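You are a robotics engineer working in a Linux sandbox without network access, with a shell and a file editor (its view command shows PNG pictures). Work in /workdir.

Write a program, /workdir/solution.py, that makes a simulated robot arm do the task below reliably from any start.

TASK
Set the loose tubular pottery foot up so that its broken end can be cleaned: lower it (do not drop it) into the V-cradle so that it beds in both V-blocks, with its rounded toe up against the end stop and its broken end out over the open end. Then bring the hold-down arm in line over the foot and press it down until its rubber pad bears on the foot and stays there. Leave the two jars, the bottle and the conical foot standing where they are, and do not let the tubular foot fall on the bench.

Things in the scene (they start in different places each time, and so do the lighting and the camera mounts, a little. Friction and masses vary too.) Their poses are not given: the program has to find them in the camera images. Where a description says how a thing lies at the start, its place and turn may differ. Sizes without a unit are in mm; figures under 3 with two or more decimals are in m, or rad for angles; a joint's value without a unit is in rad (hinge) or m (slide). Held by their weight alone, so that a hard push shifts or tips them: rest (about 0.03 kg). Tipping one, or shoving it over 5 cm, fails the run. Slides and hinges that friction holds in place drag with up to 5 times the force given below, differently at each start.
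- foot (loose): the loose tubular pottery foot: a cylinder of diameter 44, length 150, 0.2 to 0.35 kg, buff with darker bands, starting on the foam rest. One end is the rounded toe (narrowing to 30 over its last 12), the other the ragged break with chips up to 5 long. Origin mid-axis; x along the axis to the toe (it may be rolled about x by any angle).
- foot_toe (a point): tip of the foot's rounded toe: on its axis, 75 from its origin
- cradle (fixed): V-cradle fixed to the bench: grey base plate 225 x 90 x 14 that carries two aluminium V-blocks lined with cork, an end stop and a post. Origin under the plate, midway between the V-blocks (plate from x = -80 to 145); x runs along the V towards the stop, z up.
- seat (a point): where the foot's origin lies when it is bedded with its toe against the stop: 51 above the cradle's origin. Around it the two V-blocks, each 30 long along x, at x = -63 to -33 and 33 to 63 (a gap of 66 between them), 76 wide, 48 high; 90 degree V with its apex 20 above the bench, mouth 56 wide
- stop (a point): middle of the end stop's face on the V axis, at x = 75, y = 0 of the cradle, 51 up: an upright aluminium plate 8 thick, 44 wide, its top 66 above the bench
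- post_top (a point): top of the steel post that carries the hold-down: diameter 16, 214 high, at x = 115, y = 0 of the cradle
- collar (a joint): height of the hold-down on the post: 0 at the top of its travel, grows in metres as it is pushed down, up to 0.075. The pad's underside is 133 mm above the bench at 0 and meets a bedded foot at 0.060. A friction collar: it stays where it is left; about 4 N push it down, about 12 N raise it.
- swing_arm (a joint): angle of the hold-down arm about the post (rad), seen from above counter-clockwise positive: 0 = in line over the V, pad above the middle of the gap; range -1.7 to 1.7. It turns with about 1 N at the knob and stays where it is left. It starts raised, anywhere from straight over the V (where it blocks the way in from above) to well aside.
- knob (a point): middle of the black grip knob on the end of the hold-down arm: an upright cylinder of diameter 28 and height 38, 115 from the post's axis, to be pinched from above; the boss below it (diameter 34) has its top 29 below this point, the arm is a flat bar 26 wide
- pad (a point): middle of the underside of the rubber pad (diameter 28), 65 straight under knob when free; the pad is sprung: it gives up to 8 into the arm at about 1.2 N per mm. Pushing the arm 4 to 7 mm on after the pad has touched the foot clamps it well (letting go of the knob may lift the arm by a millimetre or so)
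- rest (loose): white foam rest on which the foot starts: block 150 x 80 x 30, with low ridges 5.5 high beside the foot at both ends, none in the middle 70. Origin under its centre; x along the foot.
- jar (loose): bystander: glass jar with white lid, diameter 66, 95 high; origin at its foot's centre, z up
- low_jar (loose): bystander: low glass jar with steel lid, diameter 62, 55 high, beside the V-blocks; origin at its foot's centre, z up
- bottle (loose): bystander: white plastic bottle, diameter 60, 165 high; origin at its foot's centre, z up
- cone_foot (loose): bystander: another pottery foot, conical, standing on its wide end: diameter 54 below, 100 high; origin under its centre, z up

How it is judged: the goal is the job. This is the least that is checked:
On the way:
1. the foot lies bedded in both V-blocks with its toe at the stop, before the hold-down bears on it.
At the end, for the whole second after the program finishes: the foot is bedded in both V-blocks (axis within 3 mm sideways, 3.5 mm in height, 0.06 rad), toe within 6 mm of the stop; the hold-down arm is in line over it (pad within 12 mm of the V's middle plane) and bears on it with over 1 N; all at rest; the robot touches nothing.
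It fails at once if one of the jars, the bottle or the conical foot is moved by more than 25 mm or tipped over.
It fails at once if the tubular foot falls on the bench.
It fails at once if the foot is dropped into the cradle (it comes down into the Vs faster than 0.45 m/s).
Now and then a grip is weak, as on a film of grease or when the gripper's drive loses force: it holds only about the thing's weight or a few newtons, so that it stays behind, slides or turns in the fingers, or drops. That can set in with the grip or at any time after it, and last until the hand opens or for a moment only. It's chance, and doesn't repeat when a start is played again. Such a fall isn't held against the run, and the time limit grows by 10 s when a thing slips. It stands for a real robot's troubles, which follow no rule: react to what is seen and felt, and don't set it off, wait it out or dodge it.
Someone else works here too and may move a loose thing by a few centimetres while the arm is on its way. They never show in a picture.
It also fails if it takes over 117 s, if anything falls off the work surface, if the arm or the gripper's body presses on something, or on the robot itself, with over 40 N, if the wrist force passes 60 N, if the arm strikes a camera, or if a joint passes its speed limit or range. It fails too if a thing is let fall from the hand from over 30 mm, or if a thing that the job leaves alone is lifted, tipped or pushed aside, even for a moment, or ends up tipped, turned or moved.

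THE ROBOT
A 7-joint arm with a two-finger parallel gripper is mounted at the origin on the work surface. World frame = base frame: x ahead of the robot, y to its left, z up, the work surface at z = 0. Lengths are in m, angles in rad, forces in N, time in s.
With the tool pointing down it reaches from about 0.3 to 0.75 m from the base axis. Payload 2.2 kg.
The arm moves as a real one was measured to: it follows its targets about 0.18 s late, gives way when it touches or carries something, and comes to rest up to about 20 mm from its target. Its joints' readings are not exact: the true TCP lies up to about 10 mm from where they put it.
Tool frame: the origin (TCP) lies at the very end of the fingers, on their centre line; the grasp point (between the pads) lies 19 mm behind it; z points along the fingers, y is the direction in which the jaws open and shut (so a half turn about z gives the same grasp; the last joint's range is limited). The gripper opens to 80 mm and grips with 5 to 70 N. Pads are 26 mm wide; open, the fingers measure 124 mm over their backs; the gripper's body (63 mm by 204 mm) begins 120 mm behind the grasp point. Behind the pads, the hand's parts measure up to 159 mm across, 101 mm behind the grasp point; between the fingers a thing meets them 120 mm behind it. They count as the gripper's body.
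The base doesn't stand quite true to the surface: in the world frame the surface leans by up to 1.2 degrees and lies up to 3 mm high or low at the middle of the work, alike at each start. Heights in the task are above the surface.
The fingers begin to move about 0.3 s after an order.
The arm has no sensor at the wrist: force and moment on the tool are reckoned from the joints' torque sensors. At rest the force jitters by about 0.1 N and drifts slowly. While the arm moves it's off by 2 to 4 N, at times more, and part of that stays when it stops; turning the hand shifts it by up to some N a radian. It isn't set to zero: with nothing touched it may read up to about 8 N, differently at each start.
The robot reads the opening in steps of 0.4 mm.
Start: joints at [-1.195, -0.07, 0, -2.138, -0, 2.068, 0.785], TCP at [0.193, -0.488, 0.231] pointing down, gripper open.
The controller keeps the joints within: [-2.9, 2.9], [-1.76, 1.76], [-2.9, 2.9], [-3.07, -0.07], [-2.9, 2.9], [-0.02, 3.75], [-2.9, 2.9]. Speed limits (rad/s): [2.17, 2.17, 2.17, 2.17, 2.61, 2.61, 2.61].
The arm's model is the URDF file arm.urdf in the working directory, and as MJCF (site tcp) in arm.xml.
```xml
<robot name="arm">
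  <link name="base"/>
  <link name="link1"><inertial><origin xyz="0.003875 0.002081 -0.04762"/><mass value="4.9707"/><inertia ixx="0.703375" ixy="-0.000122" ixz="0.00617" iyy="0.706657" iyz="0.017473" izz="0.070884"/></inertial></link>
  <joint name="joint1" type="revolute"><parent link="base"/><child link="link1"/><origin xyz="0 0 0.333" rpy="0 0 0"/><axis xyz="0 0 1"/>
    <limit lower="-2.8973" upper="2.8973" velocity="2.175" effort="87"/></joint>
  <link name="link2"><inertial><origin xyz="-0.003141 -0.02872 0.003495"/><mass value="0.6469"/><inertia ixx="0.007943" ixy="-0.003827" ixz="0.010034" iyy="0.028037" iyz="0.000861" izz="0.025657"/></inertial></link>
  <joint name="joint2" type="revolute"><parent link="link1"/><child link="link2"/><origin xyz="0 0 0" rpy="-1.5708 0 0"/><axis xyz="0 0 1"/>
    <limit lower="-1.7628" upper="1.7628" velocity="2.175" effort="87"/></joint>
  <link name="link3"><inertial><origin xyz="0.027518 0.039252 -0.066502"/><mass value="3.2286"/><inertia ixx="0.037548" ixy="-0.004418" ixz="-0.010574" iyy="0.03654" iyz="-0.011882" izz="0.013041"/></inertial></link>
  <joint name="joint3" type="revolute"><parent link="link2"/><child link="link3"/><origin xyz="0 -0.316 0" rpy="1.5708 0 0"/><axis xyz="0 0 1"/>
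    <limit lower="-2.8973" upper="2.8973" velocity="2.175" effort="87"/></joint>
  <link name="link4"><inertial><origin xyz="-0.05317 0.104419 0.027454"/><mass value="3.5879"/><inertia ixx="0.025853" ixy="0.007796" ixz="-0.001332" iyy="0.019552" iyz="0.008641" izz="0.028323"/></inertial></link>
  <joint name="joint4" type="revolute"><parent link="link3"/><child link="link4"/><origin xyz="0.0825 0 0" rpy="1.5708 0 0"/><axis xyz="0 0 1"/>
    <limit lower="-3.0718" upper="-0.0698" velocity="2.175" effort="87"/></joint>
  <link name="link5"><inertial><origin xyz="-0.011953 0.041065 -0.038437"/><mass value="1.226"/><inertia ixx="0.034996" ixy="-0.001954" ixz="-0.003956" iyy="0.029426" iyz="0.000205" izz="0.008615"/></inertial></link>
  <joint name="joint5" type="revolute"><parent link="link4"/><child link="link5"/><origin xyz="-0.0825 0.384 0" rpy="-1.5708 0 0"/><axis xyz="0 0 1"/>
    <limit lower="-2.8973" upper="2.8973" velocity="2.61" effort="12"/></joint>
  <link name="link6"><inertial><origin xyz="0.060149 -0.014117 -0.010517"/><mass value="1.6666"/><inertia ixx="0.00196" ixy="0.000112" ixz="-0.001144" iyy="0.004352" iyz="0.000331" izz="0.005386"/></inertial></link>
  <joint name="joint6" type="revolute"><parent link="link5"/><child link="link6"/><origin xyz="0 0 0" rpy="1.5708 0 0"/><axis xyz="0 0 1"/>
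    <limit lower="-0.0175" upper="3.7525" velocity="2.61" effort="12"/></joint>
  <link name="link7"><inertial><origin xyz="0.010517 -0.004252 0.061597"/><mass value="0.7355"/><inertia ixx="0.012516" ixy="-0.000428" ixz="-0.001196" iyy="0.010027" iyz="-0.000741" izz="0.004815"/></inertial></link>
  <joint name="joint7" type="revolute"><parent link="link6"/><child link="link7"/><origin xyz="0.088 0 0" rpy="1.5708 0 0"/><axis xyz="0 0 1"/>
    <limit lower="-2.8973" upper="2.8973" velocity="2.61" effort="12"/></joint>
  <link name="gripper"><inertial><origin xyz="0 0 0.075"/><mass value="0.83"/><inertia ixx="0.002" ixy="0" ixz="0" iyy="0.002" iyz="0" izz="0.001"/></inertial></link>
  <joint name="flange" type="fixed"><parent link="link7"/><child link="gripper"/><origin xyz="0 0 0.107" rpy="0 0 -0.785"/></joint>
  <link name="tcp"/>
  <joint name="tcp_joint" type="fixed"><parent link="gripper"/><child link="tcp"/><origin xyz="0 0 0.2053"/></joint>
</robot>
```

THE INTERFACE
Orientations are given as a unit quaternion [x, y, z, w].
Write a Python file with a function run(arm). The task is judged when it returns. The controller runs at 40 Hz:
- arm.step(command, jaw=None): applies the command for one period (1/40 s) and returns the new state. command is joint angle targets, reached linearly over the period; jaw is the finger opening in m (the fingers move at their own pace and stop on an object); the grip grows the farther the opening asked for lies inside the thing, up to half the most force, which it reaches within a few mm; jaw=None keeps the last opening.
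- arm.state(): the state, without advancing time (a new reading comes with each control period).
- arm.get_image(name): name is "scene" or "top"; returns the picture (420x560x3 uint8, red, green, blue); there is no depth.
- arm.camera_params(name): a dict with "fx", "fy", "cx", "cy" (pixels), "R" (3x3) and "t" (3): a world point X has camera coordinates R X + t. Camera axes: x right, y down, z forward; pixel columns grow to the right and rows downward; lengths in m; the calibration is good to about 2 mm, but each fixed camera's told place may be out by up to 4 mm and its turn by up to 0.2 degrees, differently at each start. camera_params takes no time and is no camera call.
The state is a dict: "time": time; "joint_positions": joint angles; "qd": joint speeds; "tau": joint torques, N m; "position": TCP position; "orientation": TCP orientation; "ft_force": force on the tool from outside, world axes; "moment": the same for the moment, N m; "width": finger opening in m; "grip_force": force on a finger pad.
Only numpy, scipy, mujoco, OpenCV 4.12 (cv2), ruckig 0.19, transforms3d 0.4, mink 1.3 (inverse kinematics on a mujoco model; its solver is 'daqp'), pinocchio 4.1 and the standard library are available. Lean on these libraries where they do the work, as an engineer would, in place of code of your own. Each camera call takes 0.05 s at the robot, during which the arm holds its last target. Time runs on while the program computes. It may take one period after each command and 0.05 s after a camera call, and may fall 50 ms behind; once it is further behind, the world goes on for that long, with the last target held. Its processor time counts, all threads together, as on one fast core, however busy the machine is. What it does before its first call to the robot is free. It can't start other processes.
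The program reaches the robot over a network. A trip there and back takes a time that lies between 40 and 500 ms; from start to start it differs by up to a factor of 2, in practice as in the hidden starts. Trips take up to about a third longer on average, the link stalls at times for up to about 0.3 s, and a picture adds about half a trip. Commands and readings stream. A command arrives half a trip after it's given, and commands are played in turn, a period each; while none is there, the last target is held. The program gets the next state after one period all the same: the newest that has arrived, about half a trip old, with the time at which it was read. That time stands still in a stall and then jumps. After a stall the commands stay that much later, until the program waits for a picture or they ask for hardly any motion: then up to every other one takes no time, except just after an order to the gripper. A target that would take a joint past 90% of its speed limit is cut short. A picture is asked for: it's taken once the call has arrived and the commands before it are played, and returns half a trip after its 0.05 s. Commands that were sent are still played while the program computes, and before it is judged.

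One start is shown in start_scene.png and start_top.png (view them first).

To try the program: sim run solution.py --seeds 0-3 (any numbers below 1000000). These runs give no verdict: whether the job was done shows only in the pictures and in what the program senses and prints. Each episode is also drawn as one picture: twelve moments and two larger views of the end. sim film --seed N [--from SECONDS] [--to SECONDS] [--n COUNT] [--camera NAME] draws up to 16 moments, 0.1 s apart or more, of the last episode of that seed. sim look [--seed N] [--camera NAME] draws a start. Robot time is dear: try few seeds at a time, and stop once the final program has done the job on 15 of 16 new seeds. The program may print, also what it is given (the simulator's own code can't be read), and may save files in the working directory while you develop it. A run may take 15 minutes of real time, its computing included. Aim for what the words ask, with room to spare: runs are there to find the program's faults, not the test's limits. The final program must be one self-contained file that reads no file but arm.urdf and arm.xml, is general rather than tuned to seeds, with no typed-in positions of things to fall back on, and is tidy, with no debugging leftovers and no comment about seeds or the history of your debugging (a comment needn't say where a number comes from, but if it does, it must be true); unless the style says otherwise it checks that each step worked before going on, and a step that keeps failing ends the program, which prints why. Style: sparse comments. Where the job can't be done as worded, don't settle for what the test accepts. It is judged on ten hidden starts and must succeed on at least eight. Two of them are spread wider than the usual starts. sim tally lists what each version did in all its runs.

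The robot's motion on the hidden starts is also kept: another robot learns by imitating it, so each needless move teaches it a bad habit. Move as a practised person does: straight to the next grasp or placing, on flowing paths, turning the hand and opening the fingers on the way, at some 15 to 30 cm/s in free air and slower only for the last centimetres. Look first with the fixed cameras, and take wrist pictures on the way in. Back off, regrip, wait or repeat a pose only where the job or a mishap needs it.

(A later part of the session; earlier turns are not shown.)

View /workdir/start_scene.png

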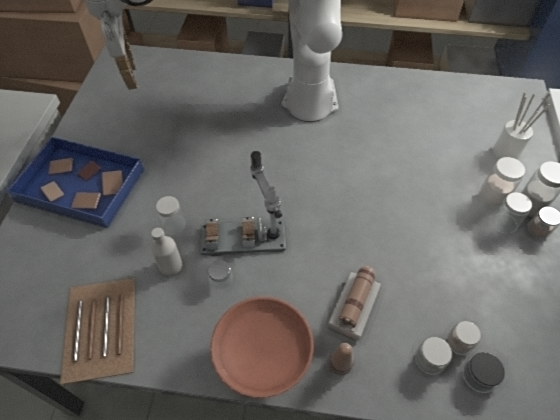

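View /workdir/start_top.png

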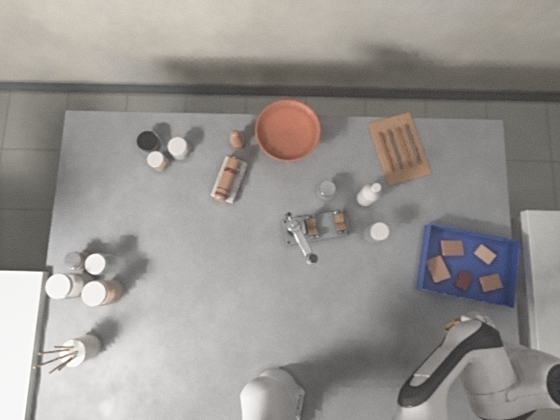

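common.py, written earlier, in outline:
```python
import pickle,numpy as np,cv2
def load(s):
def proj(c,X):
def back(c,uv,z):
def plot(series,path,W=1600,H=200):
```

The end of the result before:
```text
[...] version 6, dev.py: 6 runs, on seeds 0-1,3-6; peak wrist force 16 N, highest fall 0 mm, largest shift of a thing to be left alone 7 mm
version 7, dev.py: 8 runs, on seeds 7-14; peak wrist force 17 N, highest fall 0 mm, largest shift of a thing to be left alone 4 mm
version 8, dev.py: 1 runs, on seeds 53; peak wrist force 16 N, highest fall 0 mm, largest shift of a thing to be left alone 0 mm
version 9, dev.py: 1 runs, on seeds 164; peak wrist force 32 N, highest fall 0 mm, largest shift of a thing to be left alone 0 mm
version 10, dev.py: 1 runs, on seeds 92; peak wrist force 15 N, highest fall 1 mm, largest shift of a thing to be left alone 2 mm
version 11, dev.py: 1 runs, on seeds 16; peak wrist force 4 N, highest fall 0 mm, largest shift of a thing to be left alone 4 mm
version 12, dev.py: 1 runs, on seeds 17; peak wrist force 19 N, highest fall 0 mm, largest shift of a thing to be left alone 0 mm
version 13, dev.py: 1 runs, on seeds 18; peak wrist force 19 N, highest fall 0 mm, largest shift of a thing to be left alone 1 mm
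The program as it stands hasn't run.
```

```bash
cd /workdir && sed -n 360,665p solution.py
```

```bash
cd /workdir && python -c "
from common import *
d=pickle.load(open('logs/seed16.pkl','rb'))
print([(n,round(st['time'],1),k) for n,im,st,k in d['pics']])
ims=[im for n,im,st,k in d['pics'][-4:]]
cv2.imwrite('/tmp/a.png',np.vstack([np.hstack(ims[:2]),np.hstack(ims[2:])])[...,::-1])
"
```

```text
    """Points on the rims of the tall bystanders that stand near a place."""
    u, v = np.meshgrid(*[np.arange(-50, 51) * CELL] * 2, indexing="ij")
    patch = np.dstack([near[0] + u, near[1] + v, 0 * u])
    offsets = (u + 1j * v)[38:63, 38:63]
    rims = []
    for circles, least in STANDING:
        score = 0
        for view, (height, radius) in itertools.product(views, circles):
            image = view.sample(view.dark, patch + height / 1000 * UP)
            slope = cv2.Sobel(image, -1, 0, 1) + 1j * cv2.Sobel(image, -1, 1, 0)
            ring = np.exp(-((np.abs(offsets) - radius / 1000) / 0.003) ** 2)
            radial = ring / ring.sum() * np.exp(-2j * np.angle(offsets))
            score = score + fftconvolve((slope / (np.abs(slope) + 0.15)) ** 2, radial, "same").real
        if score.max() > least * len(views) * len(circles):
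            rims.append(upright(0, 0, *circles) + patch.reshape(-1, 3)[score.argmax()])
    return rims


# Motion. A pose is [x, y, z, yaw, pitch, roll] of the fingertips; at pitch = roll = 0 they point down.

DT = 1 / 40
DOWN = np.diag([1.0, -1.0, -1.0])
POSE_SCALE = np.array([1, 1, 1, 0.18, 0.25, 0.25])

# The arm's springs, damping, friction and sag, fitted to recordings of its motion in free air.
JOINT_STIFFNESS = np.diag([36, 32.5, 80, 25, 43, 25, 10])
JOINT_DAMPING = np.diag([4.9, 6.1, 5, 5.4, 3.6, 2.3, 0.8])
HAND_STIFFNESS = np.diag([317] * 3 + [20] * 3)
HAND_DAMPING = np.diag([29] * 3 + [2.9] * 3)
HAND_CENTRE = 0.115
FRICTION = np.array([0.61, 1.09, 0.67, 0.83, 1.07, 0.67, 0.59])
SAG_TORQUE = np.array([0, -0.71, 0, 0.71, 0, 0, 0])
SAG_FORCE = 1.05
# The cameras see the hand turned about the base by roughly this much from what the joints read.
BASE_TURN = 0.016


def shifted(pose, by):
    return np.r_[pose[:3] + by, pose[3:]]


def at_height(pose, z):
    return np.r_[pose[:2], z, pose[3:]]


def rounded(poses, radius):
    path = [poses[0]]
    u = np.linspace(0, 1, 40)[:, None]
    for a, b, c in zip(poses, poses[1:], poses[2:]):
        into, out = (b + (end - b) * min(0.5, radius / (np.linalg.norm((end - b)[:3]) + 1e-9)) for end in (a, c))
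        path.extend((1 - u) ** 2 * into + 2 * u * (1 - u) * b + u ** 2 * out)
    return np.array(path + [poses[-1]])


def wrist_cost(current, poses):
    """How far the last joint must turn to pass through the poses, plus a penalty near its limits."""
    joint = np.array([np.arctan2(p[1], p[0]) - p[3] + np.pi / 4 for p in [current, *poses]])
    return np.abs(np.diff(joint)).sum() + 30 * np.maximum(np.abs(joint[1:]) - 2.7, 0).sum()


class Calibration:
    """Kalman estimate of how far the cameras see the hand from where the joints put it."""

    def __init__(self):
        self.x = np.array([0, 0, BASE_TURN, 0])
        self.P = np.diag([0.005, 0.004, 0.008, 0.007]) ** 2

    @staticmethod
    def terms(p):
        """A shift, a turn about the base and a stretch away from it."""
        return np.array([[1, 0, -p[1], p[0]], [0, 1, p[0], p[1]]])

    def offset(self, p):
        return np.r_[self.terms(p) @ self.x, 0]

    def update(self, p, residual, noise):
        H = self.terms(p)
        gain = self.P @ H.T @ np.linalg.inv(H @ self.P @ H.T + noise ** 2 * np.eye(2))
        self.x = self.x + gain @ residual
        self.P = self.P - gain @ H @ self.P


class Robot:
    """Moves the arm in the cameras' frame, offsetting its targets against friction, lag and load."""

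    def __init__(self, arm):
        self.arm = arm
        self.model = mujoco.MjModel.from_xml_path("arm.xml")
        self.model.jnt_range[:] += [0.08, -0.08]
        self.ik = mink.Configuration(self.model)
        self.goal = mink.FrameTask("tcp", "site", 1.0, 0.5)
        self.elbow = mink.PostureTask(self.model, [0, 0, 0.03, 0, 0, 0, 0])
        self.elbow.set_target(np.zeros(7))
        speeds = {f"joint{i}": 1.6 if i < 5 else 2.1 for i in range(1, 8)}
        self.limits = [mink.ConfigurationLimit(self.model), mink.VelocityLimit(self.model, speeds)]
        self.state = arm.state()
        self.ik.update(self.state["joint_positions"])
        self.calibration = Calibration()
        self.pose = np.r_[self.position, np.arctan2(self.R[1, 0], self.R[0, 0]), 0, 0]
        self.qd, self.qdd, self.drag = np.zeros((3, 7))
        self.lift = 0.0
        self.jaw = None

    @property
    def position(self):
        return self.state["position"] + self.calibration.offset(self.state["position"])

    @property
    def reached(self):
        return np.r_[self.position, self.pose[3:]]

    @property
    def R(self):
        return Rotation.from_quat(self.state["orientation"]).as_matrix()

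    @property
    def force(self):
        return np.array(self.state["ft_force"])

    @property
    def width(self):
        return self.state["width"]

    @property
    def slow(self):
        return np.abs(self.state["qd"]).max() < 0.12

    def recalibrate(self, residual, noise):
        before = self.position
        self.calibration.update(before, residual, noise)
        self.pose = shifted(self.pose, self.position - before)

    def send(self, pose):
        self.pose = np.array(pose, float)
        p, R = self.pose[:3] - self.calibration.offset(self.pose), rot(*pose[3:]) @ DOWN
        self.goal.set_target(mink.SE3.from_rotation_and_translation(mink.SO3.from_matrix(R), p))
        before = self.ik.q
        for _ in range(2):
            velocity = mink.solve_ik(self.ik, [self.goal, self.elbow], DT / 2, "daqp", 1e-4, limits=self.limits)
            self.ik.integrate_inplace(velocity, DT / 2)
        q, data = self.ik.q, self.ik.data
        qd = (q - before) / DT
        self.qdd += 0.3 * ((qd - self.qd) / DT - self.qdd)
        self.qd = qd
        self.drag = np.clip(self.drag + np.clip((q - before) / 0.001, -0.4, 0.4), -1, 1)

        mujoco.mj_forward(self.model, data)
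        tip, hand, inertia = np.zeros((3, 7)), np.zeros((6, 7)), np.zeros(7)
        mujoco.mj_jacSite(self.model, data, tip, None, self.model.site("tcp").id)
        mujoco.mj_jac(self.model, data, hand[:3], hand[3:], p - HAND_CENTRE * R[:, 2], self.model.body("gripper").id)
        mujoco.mj_mulM(self.model, data, inertia, self.qdd)
        torque = (0.92 * FRICTION * self.drag + SAG_TORQUE + tip[2] * (SAG_FORCE + self.lift)
                  + 0.8 * (inertia + (JOINT_DAMPING + hand.T @ HAND_DAMPING @ hand) @ qd))
        target = q + np.linalg.solve(JOINT_STIFFNESS + hand.T @ HAND_STIFFNESS @ hand, torque)
        self.state = self.arm.step(np.clip(target, *(self.model.jnt_range + [-0.05, 0.05]).T), self.jaw)

    def wait(self, seconds, until=lambda: False):
        for _ in range(round(seconds / DT)):
            if until():
                return True
            self.send(self.pose)
        return until()

    def glide(self, *poses, speed=0.27, radius=0.06, closing=None, abort=lambda: False):
        """Flow through the poses. Orders the jaws to `closing` in time for the arrival; brakes on abort()."""
        path = rounded([self.pose, *poses], radius)
        along = np.r_[0, np.cumsum(np.linalg.norm(np.diff(path, axis=0) * POSE_SCALE, axis=1) + 1e-9)]
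        timing, now, then = ruckig.Ruckig(1, DT), ruckig.InputParameter(1), ruckig.OutputParameter(1)
        now.target_position = [along[-1]]
        now.max_velocity, now.max_acceleration, now.max_jerk = [speed], [0.55], [2.5]
        result, aborted = ruckig.Result.Working, False
        while result == ruckig.Result.Working:
            result = timing.update(now, then)
            then.pass_to_input(now)
            if closing is not None and then.trajectory.duration - then.time < 0.25:
                self.jaw = closing
            self.send([np.interp(then.new_position[0], along, column) for column in path.T])
            if not aborted and abort():
                now.control_interface, aborted = ruckig.ControlInterface.Velocity, True
        return not aborted

    def feel(self, direction, reach, ease=np.zeros(3), speed=0.02):
        """Creep along direction until something resists, blending in the sideways shift `ease`."""
        least, progress = np.inf, []
        for k in range(round(reach / speed / DT)):
            self.send(shifted(self.pose, direction * speed * DT * min(1, (k + 1) / 5) + ease * 0.2 * 0.8 ** k))
            resistance = -self.force @ direction
            progress.append(self.position @ direction)
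            if self.slow and k > 8:
                least = min(least, resistance)
                if k > 22 and resistance - least > 3.2 and progress[-1] - progress[-5] < 0.0006:
                    return True
        return False


# The job.

TRAVEL, TRAVEL_REACH = 0.25, 0.73
GRIP_DEPTH = 0.014
FOOT_OPEN, FOOT_NARROW, FOOT_TIGHT, FOOT_SHUT = 0.068, 0.057, 0.049, 0.034
KNOB_OPEN, KNOB_SHUT = 0.060, 0.018
FOOT_WEIGHT = 2.7
FIRM_GRIP = 24
# The arm runs on about 2 mm after this rise in force, which makes 6 to 7 mm past the pad's first touch.
PAD_FORCE = 5.6
CLEAR_SWING, ASIDE = 1.15, 1.32
TRIES = 4


class Job:
    def __init__(self, arm):
        self.arm = arm
        self.robot = Robot(arm)
        self.home = self.robot.pose.copy()
        self.top_shift = np.zeros(3)
        self.clutter = 0
        self.cradle = self.foot = None
        self.standing = []
        self.opening = FOOT_OPEN

    def look(self, name="scene"):
        view = View(self.arm.get_image(name), self.arm.camera_params(name))
        self.robot.state = self.arm.state()
        if name == "top":
            view.eye -= self.top_shift
        else:
            view.trust -= self.clutter
        return view

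    def pause_and_look(self):
        self.robot.wait(0.1)
        return self.look()

    def hand(self, view, shift=(0, 0)):
        robot = self.robot
        return hand_parts(view, robot.R, robot.position + np.r_[shift, 0], robot.width)

    def survey(self):
        self.clutter = 0
        top, front = self.look("top"), self.look()
        if self.cradle is None:
            self.cradle, self.top_shift = find_cradle(top, front)
            top.eye -= self.top_shift
        else:
            self.cradle = find_hold_down([top, front], self.cradle, ALL_COLLARS)
        foot = find_foot([top, front], 0.04, self.cradle)
        if foot is None:
            return False
        for level in self.cradle.bench(foot.p) + LYING_HEIGHTS:
            if abs(foot.p[2] - level) < 0.008 and abs(foot.pitch) < 0.12:
                foot = Foot(np.r_[foot.p[:2], level], foot.yaw)
        self.foot = foot
        self.standing = find_standing([top, front], foot.p)
        known = front.cover(self.cradle.base() + self.foot.parts(front) + self.hand(front))
        self.clutter = cv2.dilate((np.abs(front.warm) > 0.25) * (1 - known), np.ones((5, 5)))
        print("survey", np.round(self.cradle.p, 4), round(self.cradle.yaw, 3), np.round(self.cradle.lean, 3), round(self.cradle.swing, 3), round(self.cradle.collar, 4), self.foot)  # DEV
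        return True

    def locate_hand(self, view):
        rest = self.cradle.base() + self.foot.parts(view) + self.cradle.hold_down()

        def scene(view, x):
            hand = self.hand(view, x)
            return rest + hand, hand[:2]

        x, match = fit([view], scene, [0, 0], [0.001, 0.001], (4, 3, 2, 1, 0, 0), layers=(1, 0))
        print("hand", np.round(self.robot.state["time"], 1), np.round((self.robot.calibration.offset(self.robot.pose)[:2] + x) * 1e3, 1), np.round(x * 1e3, 1), np.round(match, 2))  # DEV
        if match[0] > 0.8 and np.linalg.norm(x) < 0.03:
            hand = self.hand(view, x)
            area = view.paint(hand, *view.window(hand[:2], 0), 1)[..., 0].sum()
            self.robot.recalibrate(x, 0.001 + 0.02 * (1 - match[0]) + 0.15 / (area + 1))

    def see_foot(self, view):
        """The foot as one view shows it, taken to lie at the height it had."""
        view = view.without(self.hand(view), 13).without(self.cradle.hold_down(), 3)
        return find_foot([view], self.foot.p[2], self.cradle, self.foot)

    def follow_foot(self, view):
        """Returns how far the foot has moved."""
        foot = self.see_foot(view)
        if foot is None:
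            raise Mishap("the foot is not where it was")
        moved, self.foot = np.linalg.norm(foot.p - self.foot.p), foot
        print("foot", foot, round(moved * 1e3, 1))  # DEV
        return moved

    def travel(self, goal, **options):
        """Up, across above everything on the bench, and down."""
        here = self.robot.pose
        poses = [goal]
        if np.linalg.norm((goal - here)[:2]) > 0.045:
            poses = [np.r_[pose[:2] * min(1, TRAVEL_REACH / np.linalg.norm(pose[:2])), TRAVEL, pose[3:]]
                     for pose in (here, goal) if pose[2] < TRAVEL - 0.025] + poses
        return self.robot.glide(*poses, **options)

    def grip(self, width):
        """Wait for the closing fingers to hold something of this width; grip afresh if the hold is weak."""
        robot = self.robot
        for _ in range(2):
            robot.wait(2.2, lambda: robot.width < width + 0.003)
            robot.wait(0.6, lambda: robot.state["grip_force"] > FIRM_GRIP or robot.width < width - 0.006)
            print("shut", round(robot.state["time"], 1), round(robot.width, 4), round(robot.state["grip_force"], 1), np.round((robot.position - robot.pose[:3]) * 1e3, 1))  # DEV
            if not -0.006 < robot.width - width < 0.004:
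                return False
            if robot.state["grip_force"] > FIRM_GRIP:
                return True
```

```text
[('top', 0.3, 0), ('scene', 0.6, 0), ('scene', 4.6, 123), ('top', 15.1, 526), ('scene', 15.4, 526), ('top', 19.8, 615), ('scene', 20.1, 615)]
```

View /tmp/a.png

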